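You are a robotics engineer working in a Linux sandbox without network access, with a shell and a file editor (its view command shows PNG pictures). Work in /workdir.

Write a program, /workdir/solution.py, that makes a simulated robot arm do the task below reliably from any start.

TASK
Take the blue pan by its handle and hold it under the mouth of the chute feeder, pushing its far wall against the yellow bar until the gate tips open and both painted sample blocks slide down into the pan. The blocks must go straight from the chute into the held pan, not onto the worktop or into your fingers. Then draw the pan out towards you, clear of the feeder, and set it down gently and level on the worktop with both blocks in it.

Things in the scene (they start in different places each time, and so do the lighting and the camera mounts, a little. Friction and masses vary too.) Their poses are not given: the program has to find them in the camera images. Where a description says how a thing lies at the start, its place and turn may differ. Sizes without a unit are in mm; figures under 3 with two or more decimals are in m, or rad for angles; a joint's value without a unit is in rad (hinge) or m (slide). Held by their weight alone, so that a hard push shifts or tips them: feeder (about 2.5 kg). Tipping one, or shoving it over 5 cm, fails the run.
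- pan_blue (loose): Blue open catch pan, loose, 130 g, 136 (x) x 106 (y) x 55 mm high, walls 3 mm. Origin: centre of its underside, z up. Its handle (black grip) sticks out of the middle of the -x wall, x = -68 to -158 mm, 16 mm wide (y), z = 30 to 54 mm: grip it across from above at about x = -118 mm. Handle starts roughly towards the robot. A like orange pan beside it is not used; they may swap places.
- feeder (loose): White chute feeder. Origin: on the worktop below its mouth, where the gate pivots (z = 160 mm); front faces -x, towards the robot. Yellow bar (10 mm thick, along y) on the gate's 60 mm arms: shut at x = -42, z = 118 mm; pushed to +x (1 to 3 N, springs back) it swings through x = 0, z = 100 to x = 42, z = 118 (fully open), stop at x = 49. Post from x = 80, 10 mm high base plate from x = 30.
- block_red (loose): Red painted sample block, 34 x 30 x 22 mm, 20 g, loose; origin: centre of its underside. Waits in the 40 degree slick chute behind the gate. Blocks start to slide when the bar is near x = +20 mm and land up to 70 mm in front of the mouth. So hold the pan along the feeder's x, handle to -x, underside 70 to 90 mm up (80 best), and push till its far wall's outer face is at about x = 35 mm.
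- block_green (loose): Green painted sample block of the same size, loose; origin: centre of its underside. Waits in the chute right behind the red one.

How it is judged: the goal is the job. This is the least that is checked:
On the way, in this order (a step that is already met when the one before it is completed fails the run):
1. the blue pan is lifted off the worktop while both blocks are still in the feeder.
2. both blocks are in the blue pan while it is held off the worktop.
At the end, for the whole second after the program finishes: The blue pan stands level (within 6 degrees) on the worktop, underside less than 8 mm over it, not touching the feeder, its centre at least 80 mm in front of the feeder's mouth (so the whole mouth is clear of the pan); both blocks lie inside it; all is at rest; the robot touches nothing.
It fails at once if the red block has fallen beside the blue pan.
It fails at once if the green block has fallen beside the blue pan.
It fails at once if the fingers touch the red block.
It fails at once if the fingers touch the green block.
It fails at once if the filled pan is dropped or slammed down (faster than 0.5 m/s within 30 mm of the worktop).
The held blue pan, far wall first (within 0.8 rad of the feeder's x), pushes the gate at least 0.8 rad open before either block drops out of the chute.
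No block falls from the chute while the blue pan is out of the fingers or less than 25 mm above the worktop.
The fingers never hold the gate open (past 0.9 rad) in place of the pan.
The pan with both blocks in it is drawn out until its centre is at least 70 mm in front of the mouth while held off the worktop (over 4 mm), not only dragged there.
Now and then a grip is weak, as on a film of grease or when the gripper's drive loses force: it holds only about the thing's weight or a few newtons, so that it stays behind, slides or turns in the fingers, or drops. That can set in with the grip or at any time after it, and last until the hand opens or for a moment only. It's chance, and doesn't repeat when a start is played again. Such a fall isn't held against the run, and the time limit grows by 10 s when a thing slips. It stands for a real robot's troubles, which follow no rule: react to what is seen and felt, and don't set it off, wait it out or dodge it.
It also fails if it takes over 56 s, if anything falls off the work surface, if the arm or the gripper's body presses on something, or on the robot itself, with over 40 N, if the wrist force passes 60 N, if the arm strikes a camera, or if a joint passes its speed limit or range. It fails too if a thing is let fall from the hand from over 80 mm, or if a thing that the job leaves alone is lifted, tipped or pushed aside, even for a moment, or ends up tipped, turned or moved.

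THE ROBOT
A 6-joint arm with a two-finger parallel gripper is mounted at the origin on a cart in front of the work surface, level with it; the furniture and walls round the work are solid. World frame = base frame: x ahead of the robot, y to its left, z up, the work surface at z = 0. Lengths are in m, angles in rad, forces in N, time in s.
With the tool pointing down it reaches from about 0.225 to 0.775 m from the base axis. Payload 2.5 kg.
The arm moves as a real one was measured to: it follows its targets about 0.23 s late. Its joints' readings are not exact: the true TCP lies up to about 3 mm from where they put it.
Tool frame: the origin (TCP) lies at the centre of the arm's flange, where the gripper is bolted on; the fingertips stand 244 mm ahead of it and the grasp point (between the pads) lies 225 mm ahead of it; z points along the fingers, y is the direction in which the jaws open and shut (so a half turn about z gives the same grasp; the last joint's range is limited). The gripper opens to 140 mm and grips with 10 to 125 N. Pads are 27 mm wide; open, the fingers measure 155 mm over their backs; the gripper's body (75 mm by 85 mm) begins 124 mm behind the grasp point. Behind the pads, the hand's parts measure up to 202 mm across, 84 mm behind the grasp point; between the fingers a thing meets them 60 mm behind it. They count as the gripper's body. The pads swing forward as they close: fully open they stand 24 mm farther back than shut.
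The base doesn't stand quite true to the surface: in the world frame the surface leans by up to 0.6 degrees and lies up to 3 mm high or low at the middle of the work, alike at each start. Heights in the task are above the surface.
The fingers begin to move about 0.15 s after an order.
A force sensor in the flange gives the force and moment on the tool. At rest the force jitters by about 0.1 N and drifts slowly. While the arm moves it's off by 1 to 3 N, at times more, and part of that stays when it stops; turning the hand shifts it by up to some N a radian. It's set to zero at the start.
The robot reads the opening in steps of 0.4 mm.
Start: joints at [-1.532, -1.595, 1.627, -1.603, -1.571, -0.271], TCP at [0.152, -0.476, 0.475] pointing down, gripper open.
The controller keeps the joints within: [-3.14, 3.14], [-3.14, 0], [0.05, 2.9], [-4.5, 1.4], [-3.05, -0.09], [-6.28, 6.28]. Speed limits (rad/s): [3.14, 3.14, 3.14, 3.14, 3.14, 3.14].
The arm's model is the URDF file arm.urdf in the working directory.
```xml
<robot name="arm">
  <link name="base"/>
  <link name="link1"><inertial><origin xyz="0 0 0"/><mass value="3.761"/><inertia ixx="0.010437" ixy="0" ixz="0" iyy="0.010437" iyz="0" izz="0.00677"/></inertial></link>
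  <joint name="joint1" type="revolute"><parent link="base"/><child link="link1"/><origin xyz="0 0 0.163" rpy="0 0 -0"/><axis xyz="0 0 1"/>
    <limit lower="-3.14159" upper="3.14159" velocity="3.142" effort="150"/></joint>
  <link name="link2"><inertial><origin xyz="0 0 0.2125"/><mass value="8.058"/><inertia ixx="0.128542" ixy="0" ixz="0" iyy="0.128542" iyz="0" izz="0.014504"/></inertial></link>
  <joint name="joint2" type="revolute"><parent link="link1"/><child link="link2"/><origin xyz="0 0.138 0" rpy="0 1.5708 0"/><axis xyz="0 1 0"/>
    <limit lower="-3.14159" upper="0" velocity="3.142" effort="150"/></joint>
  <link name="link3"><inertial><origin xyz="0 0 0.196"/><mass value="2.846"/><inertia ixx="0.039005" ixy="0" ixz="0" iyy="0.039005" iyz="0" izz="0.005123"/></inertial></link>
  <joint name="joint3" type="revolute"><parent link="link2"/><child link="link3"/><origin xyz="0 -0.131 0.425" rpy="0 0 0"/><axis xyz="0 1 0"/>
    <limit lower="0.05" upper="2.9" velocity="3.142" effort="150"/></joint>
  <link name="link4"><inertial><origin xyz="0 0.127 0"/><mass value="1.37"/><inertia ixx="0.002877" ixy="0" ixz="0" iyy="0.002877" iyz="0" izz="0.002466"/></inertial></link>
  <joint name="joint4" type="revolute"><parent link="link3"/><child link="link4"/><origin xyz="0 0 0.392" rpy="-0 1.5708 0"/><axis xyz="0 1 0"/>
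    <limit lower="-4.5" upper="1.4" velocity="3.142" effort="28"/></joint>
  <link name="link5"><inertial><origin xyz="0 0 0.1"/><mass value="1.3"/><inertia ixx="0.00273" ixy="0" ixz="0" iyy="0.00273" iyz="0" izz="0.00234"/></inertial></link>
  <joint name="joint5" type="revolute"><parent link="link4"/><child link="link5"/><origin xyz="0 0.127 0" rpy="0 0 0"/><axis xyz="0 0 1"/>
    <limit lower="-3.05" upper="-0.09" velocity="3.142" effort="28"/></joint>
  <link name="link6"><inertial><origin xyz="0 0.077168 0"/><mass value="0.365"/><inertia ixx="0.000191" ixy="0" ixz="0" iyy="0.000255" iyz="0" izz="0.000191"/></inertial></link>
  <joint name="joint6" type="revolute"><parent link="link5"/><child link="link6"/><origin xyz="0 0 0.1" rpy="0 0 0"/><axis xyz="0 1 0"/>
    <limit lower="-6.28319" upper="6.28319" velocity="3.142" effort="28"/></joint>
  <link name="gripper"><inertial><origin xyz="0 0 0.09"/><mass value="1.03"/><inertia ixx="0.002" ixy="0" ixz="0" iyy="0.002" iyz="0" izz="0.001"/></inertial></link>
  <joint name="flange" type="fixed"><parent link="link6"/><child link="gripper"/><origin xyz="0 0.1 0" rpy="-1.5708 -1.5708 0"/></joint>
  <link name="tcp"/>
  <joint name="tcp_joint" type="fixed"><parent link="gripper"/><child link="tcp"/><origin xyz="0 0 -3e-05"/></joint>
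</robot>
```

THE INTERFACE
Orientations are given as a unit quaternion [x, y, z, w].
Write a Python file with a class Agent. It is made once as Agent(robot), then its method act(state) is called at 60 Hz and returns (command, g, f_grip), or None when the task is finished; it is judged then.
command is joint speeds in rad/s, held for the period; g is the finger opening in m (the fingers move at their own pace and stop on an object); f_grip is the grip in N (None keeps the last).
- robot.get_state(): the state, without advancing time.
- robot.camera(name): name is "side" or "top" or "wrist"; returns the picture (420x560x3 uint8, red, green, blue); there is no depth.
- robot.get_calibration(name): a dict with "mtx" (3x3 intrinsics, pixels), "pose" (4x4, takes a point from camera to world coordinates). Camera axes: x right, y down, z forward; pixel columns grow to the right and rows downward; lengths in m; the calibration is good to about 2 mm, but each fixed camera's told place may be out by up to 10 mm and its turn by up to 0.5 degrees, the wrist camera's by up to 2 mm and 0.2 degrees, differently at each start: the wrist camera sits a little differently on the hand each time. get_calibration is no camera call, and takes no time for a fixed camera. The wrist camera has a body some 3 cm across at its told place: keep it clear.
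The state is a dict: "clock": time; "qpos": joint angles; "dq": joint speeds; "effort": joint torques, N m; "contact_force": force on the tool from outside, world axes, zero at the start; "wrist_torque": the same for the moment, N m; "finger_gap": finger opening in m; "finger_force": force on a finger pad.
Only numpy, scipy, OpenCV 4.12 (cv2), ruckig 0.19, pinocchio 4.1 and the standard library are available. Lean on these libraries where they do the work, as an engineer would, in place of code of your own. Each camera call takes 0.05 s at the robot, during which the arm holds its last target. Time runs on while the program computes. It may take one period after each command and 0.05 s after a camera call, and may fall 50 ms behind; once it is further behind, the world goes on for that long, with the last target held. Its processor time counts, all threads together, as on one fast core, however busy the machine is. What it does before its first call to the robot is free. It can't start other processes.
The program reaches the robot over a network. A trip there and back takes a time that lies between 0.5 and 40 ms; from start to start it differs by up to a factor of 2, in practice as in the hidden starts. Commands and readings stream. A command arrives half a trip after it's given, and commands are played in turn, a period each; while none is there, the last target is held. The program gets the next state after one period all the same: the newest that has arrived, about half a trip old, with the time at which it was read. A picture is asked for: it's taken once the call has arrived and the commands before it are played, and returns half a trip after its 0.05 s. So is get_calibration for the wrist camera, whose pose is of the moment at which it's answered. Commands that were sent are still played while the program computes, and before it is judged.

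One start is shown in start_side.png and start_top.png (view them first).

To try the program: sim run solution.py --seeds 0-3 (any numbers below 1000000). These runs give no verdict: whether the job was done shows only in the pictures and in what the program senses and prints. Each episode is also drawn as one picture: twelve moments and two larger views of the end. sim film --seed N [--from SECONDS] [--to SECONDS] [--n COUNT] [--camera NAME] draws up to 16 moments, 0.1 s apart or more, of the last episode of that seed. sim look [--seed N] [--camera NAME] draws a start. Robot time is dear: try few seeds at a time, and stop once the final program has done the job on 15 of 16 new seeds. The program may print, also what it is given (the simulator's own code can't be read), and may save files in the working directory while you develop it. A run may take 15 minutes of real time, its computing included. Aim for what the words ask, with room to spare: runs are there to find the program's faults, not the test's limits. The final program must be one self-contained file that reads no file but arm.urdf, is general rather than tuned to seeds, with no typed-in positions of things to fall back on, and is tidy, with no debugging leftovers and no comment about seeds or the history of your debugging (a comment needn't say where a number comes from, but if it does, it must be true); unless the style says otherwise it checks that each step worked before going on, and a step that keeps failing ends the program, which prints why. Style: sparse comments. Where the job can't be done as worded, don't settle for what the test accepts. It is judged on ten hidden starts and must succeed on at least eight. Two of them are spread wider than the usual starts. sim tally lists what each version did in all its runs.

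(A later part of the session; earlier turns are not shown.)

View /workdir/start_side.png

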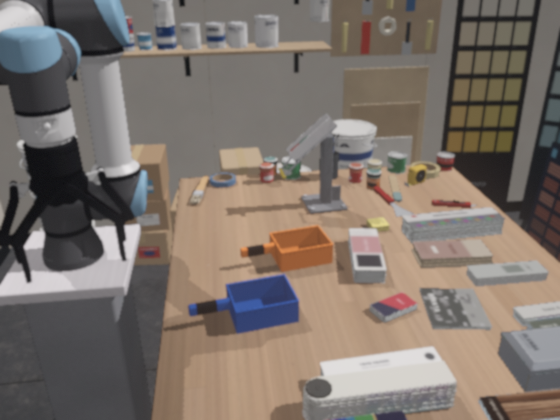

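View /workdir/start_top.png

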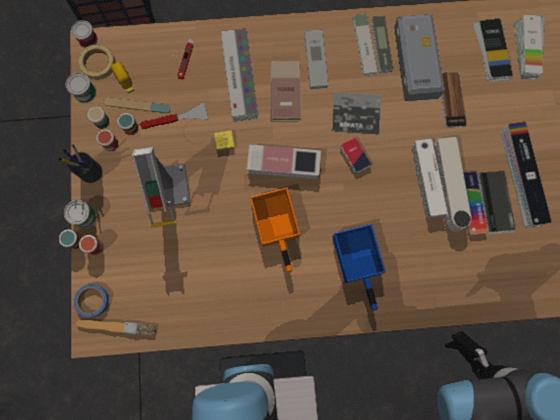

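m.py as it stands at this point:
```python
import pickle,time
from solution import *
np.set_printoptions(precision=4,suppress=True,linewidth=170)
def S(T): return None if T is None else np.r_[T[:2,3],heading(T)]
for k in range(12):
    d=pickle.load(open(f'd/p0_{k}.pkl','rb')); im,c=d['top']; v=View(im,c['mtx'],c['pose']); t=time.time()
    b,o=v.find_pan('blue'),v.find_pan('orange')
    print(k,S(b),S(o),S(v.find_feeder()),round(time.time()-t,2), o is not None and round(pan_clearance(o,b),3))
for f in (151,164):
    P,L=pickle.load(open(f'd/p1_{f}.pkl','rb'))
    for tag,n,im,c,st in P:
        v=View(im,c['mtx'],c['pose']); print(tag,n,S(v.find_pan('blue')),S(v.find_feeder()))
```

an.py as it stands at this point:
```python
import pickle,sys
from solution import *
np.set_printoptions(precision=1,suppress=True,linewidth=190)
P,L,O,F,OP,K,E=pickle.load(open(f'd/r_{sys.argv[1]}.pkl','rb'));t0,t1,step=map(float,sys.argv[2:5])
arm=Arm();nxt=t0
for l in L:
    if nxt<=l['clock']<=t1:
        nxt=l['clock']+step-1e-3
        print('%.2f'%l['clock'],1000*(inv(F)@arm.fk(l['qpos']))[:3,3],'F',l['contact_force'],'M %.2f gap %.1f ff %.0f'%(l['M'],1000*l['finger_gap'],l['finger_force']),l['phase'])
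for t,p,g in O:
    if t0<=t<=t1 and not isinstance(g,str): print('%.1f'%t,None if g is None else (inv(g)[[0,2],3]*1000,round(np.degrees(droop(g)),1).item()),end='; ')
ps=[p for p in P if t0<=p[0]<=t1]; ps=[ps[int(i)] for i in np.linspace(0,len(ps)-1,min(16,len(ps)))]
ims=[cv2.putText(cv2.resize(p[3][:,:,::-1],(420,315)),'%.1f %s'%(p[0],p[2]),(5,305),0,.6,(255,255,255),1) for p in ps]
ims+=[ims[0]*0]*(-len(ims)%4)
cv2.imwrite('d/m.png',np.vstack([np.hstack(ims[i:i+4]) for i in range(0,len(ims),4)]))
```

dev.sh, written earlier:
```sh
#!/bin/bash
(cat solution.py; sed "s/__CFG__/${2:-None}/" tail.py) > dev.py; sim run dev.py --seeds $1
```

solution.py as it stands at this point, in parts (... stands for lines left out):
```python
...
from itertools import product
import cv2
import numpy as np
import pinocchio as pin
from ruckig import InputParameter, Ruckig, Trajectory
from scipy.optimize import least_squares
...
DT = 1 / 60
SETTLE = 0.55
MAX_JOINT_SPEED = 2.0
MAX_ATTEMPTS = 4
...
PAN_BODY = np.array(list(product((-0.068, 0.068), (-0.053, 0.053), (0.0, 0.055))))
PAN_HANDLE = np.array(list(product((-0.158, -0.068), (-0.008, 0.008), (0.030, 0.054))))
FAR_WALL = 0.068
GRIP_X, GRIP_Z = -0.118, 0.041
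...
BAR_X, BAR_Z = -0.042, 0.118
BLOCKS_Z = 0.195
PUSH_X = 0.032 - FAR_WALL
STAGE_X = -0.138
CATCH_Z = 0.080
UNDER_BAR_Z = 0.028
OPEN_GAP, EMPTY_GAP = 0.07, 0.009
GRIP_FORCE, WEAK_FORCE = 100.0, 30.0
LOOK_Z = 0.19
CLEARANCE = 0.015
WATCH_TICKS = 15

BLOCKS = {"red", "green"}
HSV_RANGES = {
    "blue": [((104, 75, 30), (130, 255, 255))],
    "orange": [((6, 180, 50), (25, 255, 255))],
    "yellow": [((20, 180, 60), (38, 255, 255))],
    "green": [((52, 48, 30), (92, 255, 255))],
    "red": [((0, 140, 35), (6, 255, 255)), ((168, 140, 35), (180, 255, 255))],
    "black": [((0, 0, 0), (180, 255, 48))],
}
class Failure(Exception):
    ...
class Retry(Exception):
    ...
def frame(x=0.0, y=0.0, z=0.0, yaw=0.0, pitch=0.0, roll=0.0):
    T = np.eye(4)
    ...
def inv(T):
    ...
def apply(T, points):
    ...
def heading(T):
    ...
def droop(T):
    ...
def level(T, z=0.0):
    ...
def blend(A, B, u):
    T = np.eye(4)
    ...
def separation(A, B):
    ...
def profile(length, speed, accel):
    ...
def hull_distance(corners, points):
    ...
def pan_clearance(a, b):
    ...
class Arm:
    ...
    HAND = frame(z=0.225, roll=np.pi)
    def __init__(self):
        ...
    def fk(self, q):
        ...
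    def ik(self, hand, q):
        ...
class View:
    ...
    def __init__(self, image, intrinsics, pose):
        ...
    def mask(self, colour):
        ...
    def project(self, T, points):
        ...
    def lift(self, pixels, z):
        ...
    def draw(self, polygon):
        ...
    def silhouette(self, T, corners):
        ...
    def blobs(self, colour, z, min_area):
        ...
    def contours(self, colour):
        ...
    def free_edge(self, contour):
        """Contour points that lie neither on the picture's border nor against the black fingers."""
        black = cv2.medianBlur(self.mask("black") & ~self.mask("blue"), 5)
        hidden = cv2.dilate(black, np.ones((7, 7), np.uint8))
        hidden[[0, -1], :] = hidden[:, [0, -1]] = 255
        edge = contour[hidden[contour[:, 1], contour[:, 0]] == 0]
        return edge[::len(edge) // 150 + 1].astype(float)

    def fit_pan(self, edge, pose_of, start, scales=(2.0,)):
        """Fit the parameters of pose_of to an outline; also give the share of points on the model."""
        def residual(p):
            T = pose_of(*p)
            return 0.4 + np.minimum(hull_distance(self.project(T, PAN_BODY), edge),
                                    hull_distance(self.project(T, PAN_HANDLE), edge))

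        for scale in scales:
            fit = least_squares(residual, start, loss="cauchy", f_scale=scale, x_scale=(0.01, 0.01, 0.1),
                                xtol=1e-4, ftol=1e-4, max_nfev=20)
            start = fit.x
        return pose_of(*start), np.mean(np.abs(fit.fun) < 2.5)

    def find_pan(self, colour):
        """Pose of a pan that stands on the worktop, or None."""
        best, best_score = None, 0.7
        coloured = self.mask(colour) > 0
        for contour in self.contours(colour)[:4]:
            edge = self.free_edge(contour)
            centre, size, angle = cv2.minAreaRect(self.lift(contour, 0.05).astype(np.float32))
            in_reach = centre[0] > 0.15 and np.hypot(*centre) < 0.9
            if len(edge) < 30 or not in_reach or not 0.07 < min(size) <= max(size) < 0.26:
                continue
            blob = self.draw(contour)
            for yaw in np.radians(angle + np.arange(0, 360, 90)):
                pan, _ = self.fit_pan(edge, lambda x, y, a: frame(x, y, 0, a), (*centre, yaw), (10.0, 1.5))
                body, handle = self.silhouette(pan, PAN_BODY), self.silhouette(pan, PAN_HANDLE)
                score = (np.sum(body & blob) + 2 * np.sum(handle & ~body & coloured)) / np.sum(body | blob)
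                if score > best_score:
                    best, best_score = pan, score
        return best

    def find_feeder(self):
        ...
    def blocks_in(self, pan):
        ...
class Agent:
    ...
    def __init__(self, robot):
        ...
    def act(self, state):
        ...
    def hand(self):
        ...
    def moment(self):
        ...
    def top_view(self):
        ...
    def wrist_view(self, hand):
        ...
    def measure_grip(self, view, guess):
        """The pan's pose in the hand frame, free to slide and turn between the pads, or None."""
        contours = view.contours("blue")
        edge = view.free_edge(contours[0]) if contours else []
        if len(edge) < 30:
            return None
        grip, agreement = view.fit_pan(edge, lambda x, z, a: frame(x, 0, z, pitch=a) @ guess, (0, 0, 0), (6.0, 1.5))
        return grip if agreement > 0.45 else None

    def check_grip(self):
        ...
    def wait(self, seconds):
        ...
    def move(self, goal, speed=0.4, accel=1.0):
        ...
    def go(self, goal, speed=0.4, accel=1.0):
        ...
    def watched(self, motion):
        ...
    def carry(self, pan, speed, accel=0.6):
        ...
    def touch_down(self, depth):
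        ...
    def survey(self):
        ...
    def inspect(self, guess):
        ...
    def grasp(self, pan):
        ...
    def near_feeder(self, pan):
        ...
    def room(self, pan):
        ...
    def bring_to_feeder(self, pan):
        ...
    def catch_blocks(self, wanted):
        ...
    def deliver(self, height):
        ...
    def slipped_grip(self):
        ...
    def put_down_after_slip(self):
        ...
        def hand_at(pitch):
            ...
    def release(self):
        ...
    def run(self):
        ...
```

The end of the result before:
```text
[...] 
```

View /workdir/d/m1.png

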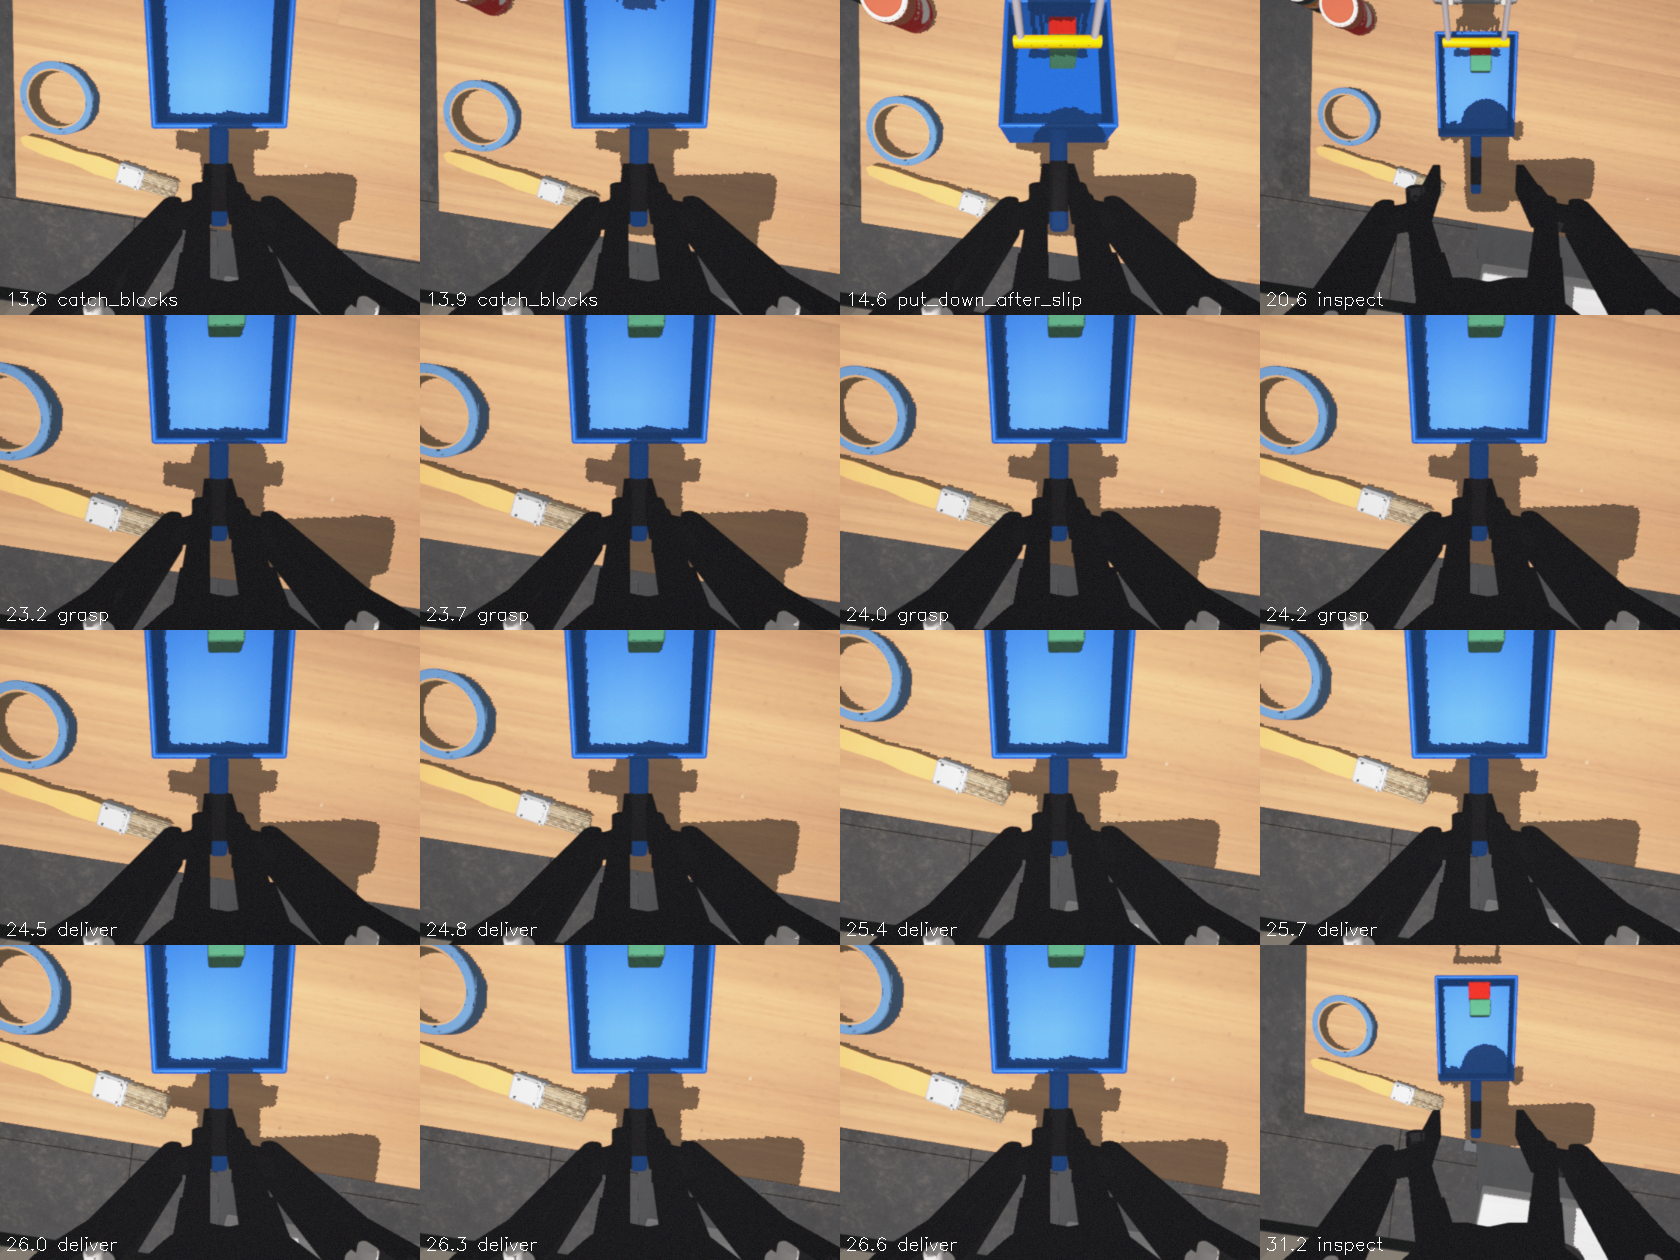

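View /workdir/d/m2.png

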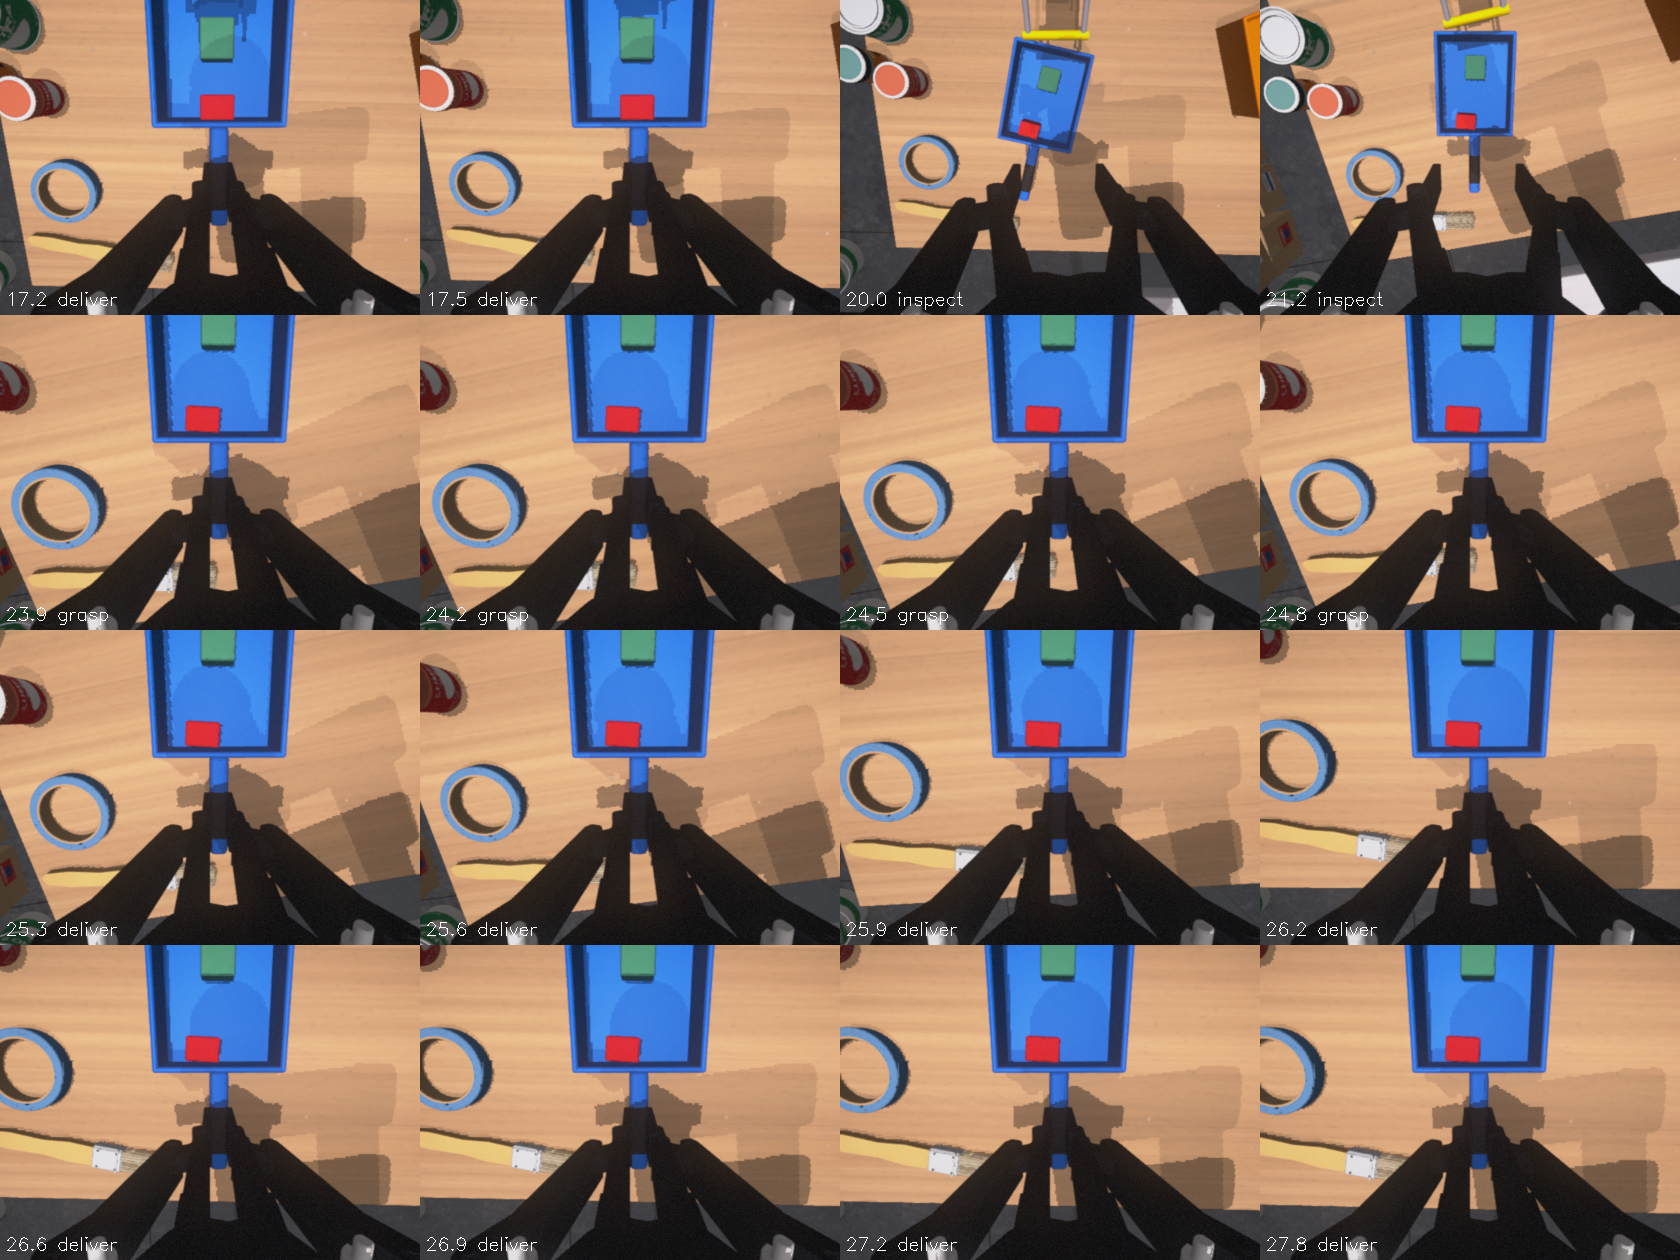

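```bash
cd /workdir; cat > m3.py <<'E'
import pickle,glob
from solution import *
for f in sorted(glob.glob('d/r_*.pkl')):
    P,L,O,F,OP,K,E=pickle.load(open(f,'rb')); A=[];H=[]
    for t,n,ph,im,st,g in P:
        if g is None or ph.startswith('put'): continue
        v=View(im,K,E); c=v.contours('blue')[0]; e=v.free_edge(c)
        r,a=v.fit_pan(e,lambda x,z,a: frame(x,0,z,pitch=a)@g,(0,0,0),(6.,1.5)); A.append((a,len(c))); H.append(v.hsv[100,320])
    A=np.array(A); print(f,A.min(0).round(2),np.median(A,0).round(2),A.max(0).round(2),np.min(H,0),np.max(H,0))
E
python m3.py
python - <<'E'
s=open('solution.py').read()
s=s.replace('[((104, 75, 30), (130, 255, 255))]','[((104, 75, 30), (130, 255, 255)), ((90, 50, 215), (130, 255, 255))]')
s=s.replace('''        return pose_of(*start), np.mean(np.abs(fit.fun) < 2.5)''','''        return pose_of(*start), np.mean(np.abs(fit.fun) < 2.5)''').replace("agreement > 0.45","agreement > 0.35")
open('solution.py','w').write(s)
E
python m3.py; python m.py | head -12
```

```text
d/r_568_251.pkl [  0.84 808.  ] [  0.97 809.  ] [  0.99 855.  ] [103 135 242] [106 154 247]
d/r_637_186.pkl [5.00e-01 8.03e+02] [6.40e-01 8.05e+02] [7.20e-01 9.32e+02] [103 157 238] [107 177 247]
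d/r_640_202.pkl [  0.81 801.  ] [  0.99 803.  ] [  1. 882.] [107 184 226] [109 196 235]
d/r_645_166.pkl [7.00e-01 8.08e+02] [7.70e-01 8.12e+02] [  0.82 813.  ] [108 190 223] [109 202 233]
d/r_649_176.pkl [5.90e-01 6.88e+02] [6.60e-01 8.06e+02] [7.10e-01 8.11e+02] [108 171 131] [111 213 239]
d/r_674_142.pkl [  0.95 807.  ] [  0.96 808.  ] [  0.97 809.  ] [106 174 236] [108 186 244]
d/r_568_251.pkl [  0.84 808.  ] [  0.97 809.  ] [  0.99 855.  ] [103 135 242] [106 154 247]
d/r_637_186.pkl [5.00e-01 8.03e+02] [6.40e-01 8.05e+02] [7.20e-01 9.32e+02] [103 157 238] [107 177 247]
d/r_640_202.pkl [  0.81 801.  ] [  0.99 803.  ] [  1. 882.] [107 184 226] [109 196 235]
d/r_645_166.pkl [7.00e-01 8.08e+02] [7.70e-01 8.12e+02] [  0.82 813.  ] [108 190 223] [109 202 233]
d/r_649_176.pkl [5.90e-01 6.88e+02] [6.60e-01 8.06e+02] [7.10e-01 8.11e+02] [108 171 131] [111 213 239]
d/r_674_142.pkl [  0.95 807.  ] [  0.96 808.  ] [  0.97 809.  ] [106 174 236] [108 186 244]
0 [ 0.568  -0.2531  0.116 ] [ 0.5835 -0.1126  0.1277] [0.6588 0.1797 0.0266] 0.11 0.031
1 [ 0.5199 -0.0028  0.0654] [ 0.5849 -0.3126  0.1771] [0.5674 0.2418 0.1691] 0.11 0.203
2 [ 0.5881 -0.1281  0.1953] [ 0.5786 -0.2977 -0.18  ] [0.6663 0.1523 0.2828] 0.05 0.041
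3 [ 0.5007 -0.2809 -0.3343] [ 0.5804 -0.1221 -0.0579] [ 0.6524  0.1644 -0.0047] 0.08 0.044
4 [ 0.5007 -0.3163  0.1862] [ 0.5825 -0.1092  0.3607] [0.6318 0.2002 0.0183] 0.11 0.063
5 [ 0.5598 -0.3418  0.3261] [ 0.5543 -0.0531 -0.1182] [0.601  0.1156 0.1174] 0.11 0.156
6 [ 0.5759 -0.3577  0.3208] [ 0.5697 -0.0693  0.0841] [0.6347 0.182  0.0815] 0.1 0.167
7 [ 0.4529 -0.2178 -0.0416] [ 0.597  -0.3508  0.1286] [0.5739 0.165  0.0827] 0.1 0.034
8 [ 0.5372 -0.0711  0.1756] [ 0.5854 -0.2791  0.1995] [0.6218 0.0799 0.0357] 0.13 0.106
9 [ 0.5636 -0.3478 -0.2233] [ 0.5446 -0.1055  0.2037] [0.6645 0.2694 0.2365] 0.06 0.112
10 [ 0.4819 -0.1478  0.2234] [ 0.6097 -0.2874  0.1375] [0.6082 0.086  0.23  ] 0.1 0.049
11 [ 0.4624 -0.389  -0.1568] [ 0.528  -0.0368  0.3439] [0.6022 0.2496 0.0119] 0.11 0.177
```

```bash
cd /workdir; python - <<'E'
s=open('solution.py').read()
s=s.replace('''loss="cauchy", f_scale=scale, x_scale=(0.01, 0.01, 0.1),
                                xtol=1e-4, ftol=1e-4, max_nfev=20)''','''loss="cauchy", f_scale=scale, x_scale=steps,
                                xtol=1e-4, ftol=1e-3, max_nfev=20)''')
s=s.replace("def fit_pan(self, edge, pose_of, start, scales=(2.0,)):","def fit_pan(self, edge, pose_of, start, steps):").replace("for scale in scales:","for scale in (8.0, 1.5):")
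s=s.replace("(*centre, yaw), (10.0, 1.5))","(*centre, yaw), (0.01, 0.01, 0.1))")
s=s.replace("lambda x, z, a: frame(x, 0, z, pitch=a) @ guess, (0, 0, 0), (6.0, 1.5))","lambda *p: frame(*p) @ guess, np.zeros(5), (0.01, 0.01, 0.01, 0.1, 0.1))")
s=s.replace("agreement > 0.35","agreement > 0.4")
open('solution.py','w').write(s)
E
cat > m3.py <<'E'
import pickle,glob,time
from solution import *
np.set_printoptions(precision=2,suppress=True,linewidth=170)
for f in sorted(glob.glob('d/r_*.pkl')):
    P,L,O,F,OP,K,E=pickle.load(open(f,'rb')); A=[];ref=None
    for t,n,ph,im,st,g in P:
        if g is None: ref=None; continue
        t0=time.time();v=View(im,K,E); c=v.contours('blue')[0]; e=v.free_edge(c)
        r,a=v.fit_pan(e,lambda *p: frame(*p)@(frame(-GRIP_X,0,-GRIP_Z) if ref is None else ref),np.zeros(5),(.01,.01,.01,.1,.1))
        if ref is None: ref=r
        d=1000*np.abs(apply(r,PAN_BODY)-apply(ref,PAN_BODY)).max()
        if d>8: print('  ',round(t,1),ph,a,d,np.degrees(droop(r)));continue
        A.append((a,d,1000*(time.time()-t0),1000*r[1,3]))
    A=np.array(A); print(f,A.min(0),np.median(A,0),A.max(0))
E
python m3.py; python m.py | head -22;  ./dev.sh 0 "dict(phase='bring_to_feeder',t=2.0,dur=0.3,gap=0.0158)"
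```

```text
   14.6 put_down_after_slip 0.6423357664233577 88.10804495859398 27.00545926581682
d/r_568_251.pkl [ 0.86  0.    5.9  -0.74] [ 1.    0.28  6.41 -0.68] [ 1.    0.52  9.78 -0.63]
d/r_637_186.pkl [ 0.76  0.    5.88 -1.33] [ 1.    0.72  6.22 -1.22] [ 1.    2.68  9.58 -1.16]
d/r_640_202.pkl [ 0.8   0.    5.91 -0.67] [ 0.99  0.36  6.68 -0.5 ] [ 1.    2.14  8.18 -0.36]
d/r_645_166.pkl [ 0.95  0.    5.52 -1.03] [ 1.    0.27  6.25 -0.95] [ 1.    2.29  8.46 -0.87]
   8.2 grasp 0.9797297297297297 12.544228658422973 2.5868436239905788
   8.8 put_down_after_slip 0.9797297297297297 12.765096600444739 2.714222119331955
   20.5 bring_to_feeder 0.9776119402985075 85.69696648271999 25.691105153971815
   21.1 put_down_after_slip 0.9849624060150376 87.50079911455596 26.266643835615206
d/r_649_176.pkl [ 0.97  0.    5.8  -1.37] [ 0.98  0.25  6.15 -1.12] [ 0.98  2.01  8.44 -0.98]
d/r_674_142.pkl [0.96 0.   5.53 0.43] [0.97 0.2  6.25 0.51] [0.97 2.11 9.47 0.55]
0 [ 0.568  -0.2531  0.116 ] [ 0.5835 -0.1126  0.1277] [0.6588 0.1797 0.0266] 0.09 0.031
1 [ 0.5199 -0.0028  0.0654] [ 0.5849 -0.3126  0.1771] [0.5674 0.2418 0.1691] 0.1 0.203
2 [ 0.5881 -0.1281  0.1953] [ 0.5786 -0.2977 -0.18  ] [0.6663 0.1523 0.2828] 0.05 0.041
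3 [ 0.5007 -0.2809 -0.3343] [ 0.5804 -0.1221 -0.0579] [ 0.6524  0.1644 -0.0047] 0.08 0.044
4 [ 0.5007 -0.3163  0.1863] [ 0.5825 -0.1092  0.3607] [0.6318 0.2002 0.0183] 0.1 0.063
5 [ 0.5598 -0.3418  0.3261] [ 0.5543 -0.0531 -0.1182] [0.601  0.1156 0.1174] 0.09 0.156
6 [ 0.5759 -0.3577  0.3209] [ 0.5697 -0.0693  0.0841] [0.6347 0.182  0.0815] 0.09 0.167
7 [ 0.453  -0.2178 -0.0424] [ 0.597  -0.3508  0.1286] [0.5739 0.165  0.0827] 0.08 0.034
8 [ 0.5372 -0.0711  0.1756] [ 0.5855 -0.279   0.1975] [0.6218 0.0799 0.0357] 0.1 0.106
9 [ 0.5636 -0.3478 -0.2232] [ 0.5446 -0.1055  0.2037] [0.6645 0.2694 0.2365] 0.05 0.112
10 [ 0.4819 -0.1478  0.2234] [ 0.6097 -0.2874  0.1375] [0.6082 0.086  0.23  ] 0.08 0.049
11 [ 0.4624 -0.389  -0.1568] [ 0.528  -0.0368  0.3439] [0.6022 0.2496 0.0119] 0.08 0.177
start top [ 0.5881 -0.1281  0.1953] [0.6663 0.1523 0.2828]
start side [ 0.5963 -0.1555  0.1931] None
pan high wrist [ 0.5937 -0.14    0.2113] None
feeder wrist [ 0.5966 -0.14    0.2086] [0.673  0.1422 0.2959]
feeder wrist [ 0.5961 -0.14    0.2143] [0.6745 0.141  0.293 ]
feeder wrist [ 0.6143 -0.1517 -4.5067] [0.673  0.142  0.2939]
feeder wrist [ 0.5962 -0.1404  0.1971] None
pan wrist [ 0.5936 -0.1403  0.2101] None
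pan wrist [ 0.5945 -0.1397  0.2087] None
pan top [ 0.5881 -0.128   0.1972] [0.6662 0.1525 0.2845]
seed 0: ran (38.92 s, 0.12 s of it while the program computed)
  peaks (forces smoothed over 0.04 s; joint_speed as a share of its limit): {'wrist_N': 31.05, 'joint_speed': 0.42}
  printed:
    At 10.8 s the grip went weak.
    Done: both blocks lie in the pan, 138 mm in front of the mouth.
    key 645_166 worst 3.1 mm survey@0.0 inspect@2.7 grasp@4.9 bring_t@8.6 put_dow@10.8 release@17.6 inspect@18.6 grasp@19.9 bring_t@23.6 catch_b@27.1 deliver@29.3 release@35.1 inspect@36.1
seed 0 drawn, picture: /workdir/pics/film_21_0.png
1 run
```

```bash
cd /workdir; python an.py 645_166 10.5 20 0.2; sim film --seed 0 --from 10.4 --to 18 --n 16 --camera side
```

```text
10.50 [-262.9 -351.1  121. ] F [-6.8 -2.1 -0.3] M 0.35 gap 12.4 ff 98 bring_to_feeder/carry/watched
10.70 [-260.9 -307.8  121.1] F [-6.  -4.2  0.5] M 0.32 gap 12.4 ff 98 bring_to_feeder/carry/watched
10.91 [-259.  -259.7  121.1] F [-5.9 -2.7 -1.7] M 0.27 gap 16.0 ff 4 put_down_after_slip/wait
11.11 [-259.  -241.2  121.1] F [-8.1 -3.8 -0.7] M 0.14 gap 12.0 ff 98 put_down_after_slip/wait
11.31 [-259.1 -237.3  121. ] F [-8.3 -3.7 -0.4] M 0.12 gap 12.0 ff 98 put_down_after_slip/wait
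11.51 [-259.1 -236.5  121.1] F [-7.9 -3.6 -0.7] M 0.10 gap 12.0 ff 98 put_down_after_slip/move
11.71 [-259.3 -236.4  123.8] F [-7.5 -3.4 -1.9] M 0.34 gap 12.0 ff 98 put_down_after_slip/move
11.91 [-259.1 -236.7  136.9] F [-7.1 -3.1 -1. ] M 0.34 gap 12.0 ff 98 put_down_after_slip/move
12.11 [-259.  -237.   147.6] F [-7.5 -3.  -1.1] M 0.35 gap 12.0 ff 98 put_down_after_slip/wait
12.31 [-259.1 -237.   150.5] F [-8.1 -2.7 -1.6] M 0.36 gap 12.0 ff 98 put_down_after_slip/wait
12.51 [-259.2 -237.   151.1] F [-7.8 -2.5 -1.7] M 0.36 gap 12.0 ff 98 put_down_after_slip/wait
12.71 [-259.2 -237.   151.2] F [-7.7 -2.7 -1.6] M 0.35 gap 12.0 ff 98 put_down_after_slip/move
12.91 [-258.9 -235.1  151.2] F [-7.9 -3.9 -1.7] M 0.36 gap 12.0 ff 98 put_down_after_slip/move
13.11 [-257.2 -223.2  151.2] F [-8.  -3.4 -1.6] M 0.37 gap 12.0 ff 98 put_down_after_slip/move
13.31 [-253.8 -199.7  151.1] F [-8.  -3.8 -1.8] M 0.38 gap 12.0 ff 98 put_down_after_slip/move
13.51 [-250.3 -173.3  151.1] F [-8.3 -2.7 -1.5] M 0.36 gap 12.0 ff 98 put_down_after_slip/move
13.71 [-248.2 -156.   151. ] F [-8.3 -3.7 -1.6] M 0.36 gap 12.0 ff 98 put_down_after_slip/move
13.91 [-247.5 -150.2  150.7] F [-8.6 -3.7 -0.7] M 0.38 gap 12.0 ff 98 put_down_after_slip/move
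14.11 [-247.3 -149.   144.8] F [-8.3 -3.6 -0.2] M 0.38 gap 12.0 ff 98 put_down_after_slip/move
14.31 [-247.2 -148.8  129.4] F [-8.4 -3.2 -0.6] M 0.38 gap 12.0 ff 98 put_down_after_slip/move
14.51 [-247.1 -148.7  110.4] F [-8.2 -3.6  0. ] M 0.38 gap 12.0 ff 98 put_down_after_slip/move
14.71 [-247.2 -148.7   91.1] F [-8.6 -3.8 -1.2] M 0.39 gap 12.0 ff 98 put_down_after_slip/move
14.91 [-247.4 -148.6   78.9] F [-8.6 -4.2 -2. ] M 0.38 gap 12.0 ff 98 put_down_after_slip
15.11 [-247.6 -148.7   74.5] F [-8.4 -3.5 -0.5] M 0.37 gap 12.0 ff 98 put_down_after_slip
15.31 [-250.1 -148.7   66.3] F [-8.9 -3.7 -0.3] M 0.24 gap 12.0 ff 98 put_down_after_slip
15.51 [-252.5 -148.9   56. ] F [-10.2  -3.5   7.7] M -0.51 gap 12.4 ff 99 put_down_after_slip/wait
15.71 [-253.7 -148.9   51.4] F [-9.4 -2.9  8.5] M -0.57 gap 12.4 ff 99 put_down_after_slip/wait
15.91 [-254.  -148.8   50.3] F [-10.1  -2.8   7.2] M -0.54 gap 12.4 ff 99 put_down_after_slip/wait
16.11 [-254.1 -148.9   50.2] F [-10.4  -3.1   7.6] M -0.50 gap 12.4 ff 99 put_down_after_slip/touch_down
16.31 [-254.  -148.8   49.9] F [-10.6  -3.4   8.3] M -0.51 gap 12.4 ff 99 put_down_after_slip/touch_down
16.51 [-254.1 -148.9   48.6] F [-10.   -3.    7.9] M -0.53 gap 12.4 ff 99 put_down_after_slip/touch_down
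16.71 [-254.1 -148.9   46.9] F [-10.3  -3.1   7.3] M -0.46 gap 12.4 ff 99 put_down_after_slip/touch_down
16.91 [-254.1 -148.9   45.2] F [-9.8 -3.9  8.1] M -0.55 gap 12.4 ff 99 put_down_after_slip/touch_down
17.11 [-254.  -148.9   43.4] F [-10.2  -3.6   8.4] M -0.48 gap 12.4 ff 99 put_down_after_slip/touch_down
17.31 [-254.1 -148.9   41.6] F [-10.6  -3.7   7. ] M -0.49 gap 12.4 ff 99 put_down_after_slip/touch_down
17.51 [-253.5 -149.1   40.5] F [-16.1  -3.5  29.8] M 1.36 gap 12.4 ff 102 put_down_after_slip/touch_down/move
17.71 [-253.2 -149.1   40.7] F [-7.7 -4.3  5.3] M -1.36 gap 12.4 ff 99 release/wait
17.91 [-254.1 -148.8   40.5] F [-8.4 -3.5 -0.3] M 0.29 gap 51.1 ff 0 release/move
18.11 [-254.1 -148.8   41.1] F [-8.2 -3.5 -0.5] M 0.28 gap 69.8 ff 0 release/move
18.31 [-254.1 -148.9   53.4] F [-8.4 -4.3 -1.1] M 0.30 gap 69.8 ff 0 release/move
18.51 [-253.4 -149.1   83.3] F [-8.5 -3.7 -0.2] M 0.27 gap 69.8 ff 0 release/move
18.71 [-253.5 -149.   103.5] F [-8.2 -3.6  0.1] M 0.29 gap 69.8 ff 0 inspect/go/move
18.91 [-252.1 -148.9  113.2] F [-7.9 -4.  -1.2] M 0.32 gap 69.8 ff 0 inspect/go/move
19.11 [-241.5 -149.   139.2] F [-9.  -4.1 -0.7] M 0.29 gap 69.8 ff 0 inspect/go/move
19.31 [-227.9 -149.2  171.8] F [-9.1 -4.1  0.1] M 0.25 gap 69.8 ff 0 inspect/go/move
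19.51 [-222.4 -149.   186.1] F [-7.9 -3.9  0. ] M 0.26 gap 69.8 ff 0 inspect/go/wait
19.71 [-221.3 -148.9  189.3] F [-8.4 -3.6  0.2] M 0.28 gap 69.8 ff 0 inspect/go/wait
19.94 [-221.1 -148.9  189.9] F [-8.3 -3.5 -0.2] M 0.28 gap 69.8 ff 0 grasp/move
10.7 (array([-117.5,   41.8]), 0.1); 11.3 (array([-117. ,   42.9]), 7.4); 12.5 (array([-116.9,   42.5]), 7.9); picture: /workdir/pics/part_1_0.png
```

View /workdir/pics/part_1_0.png

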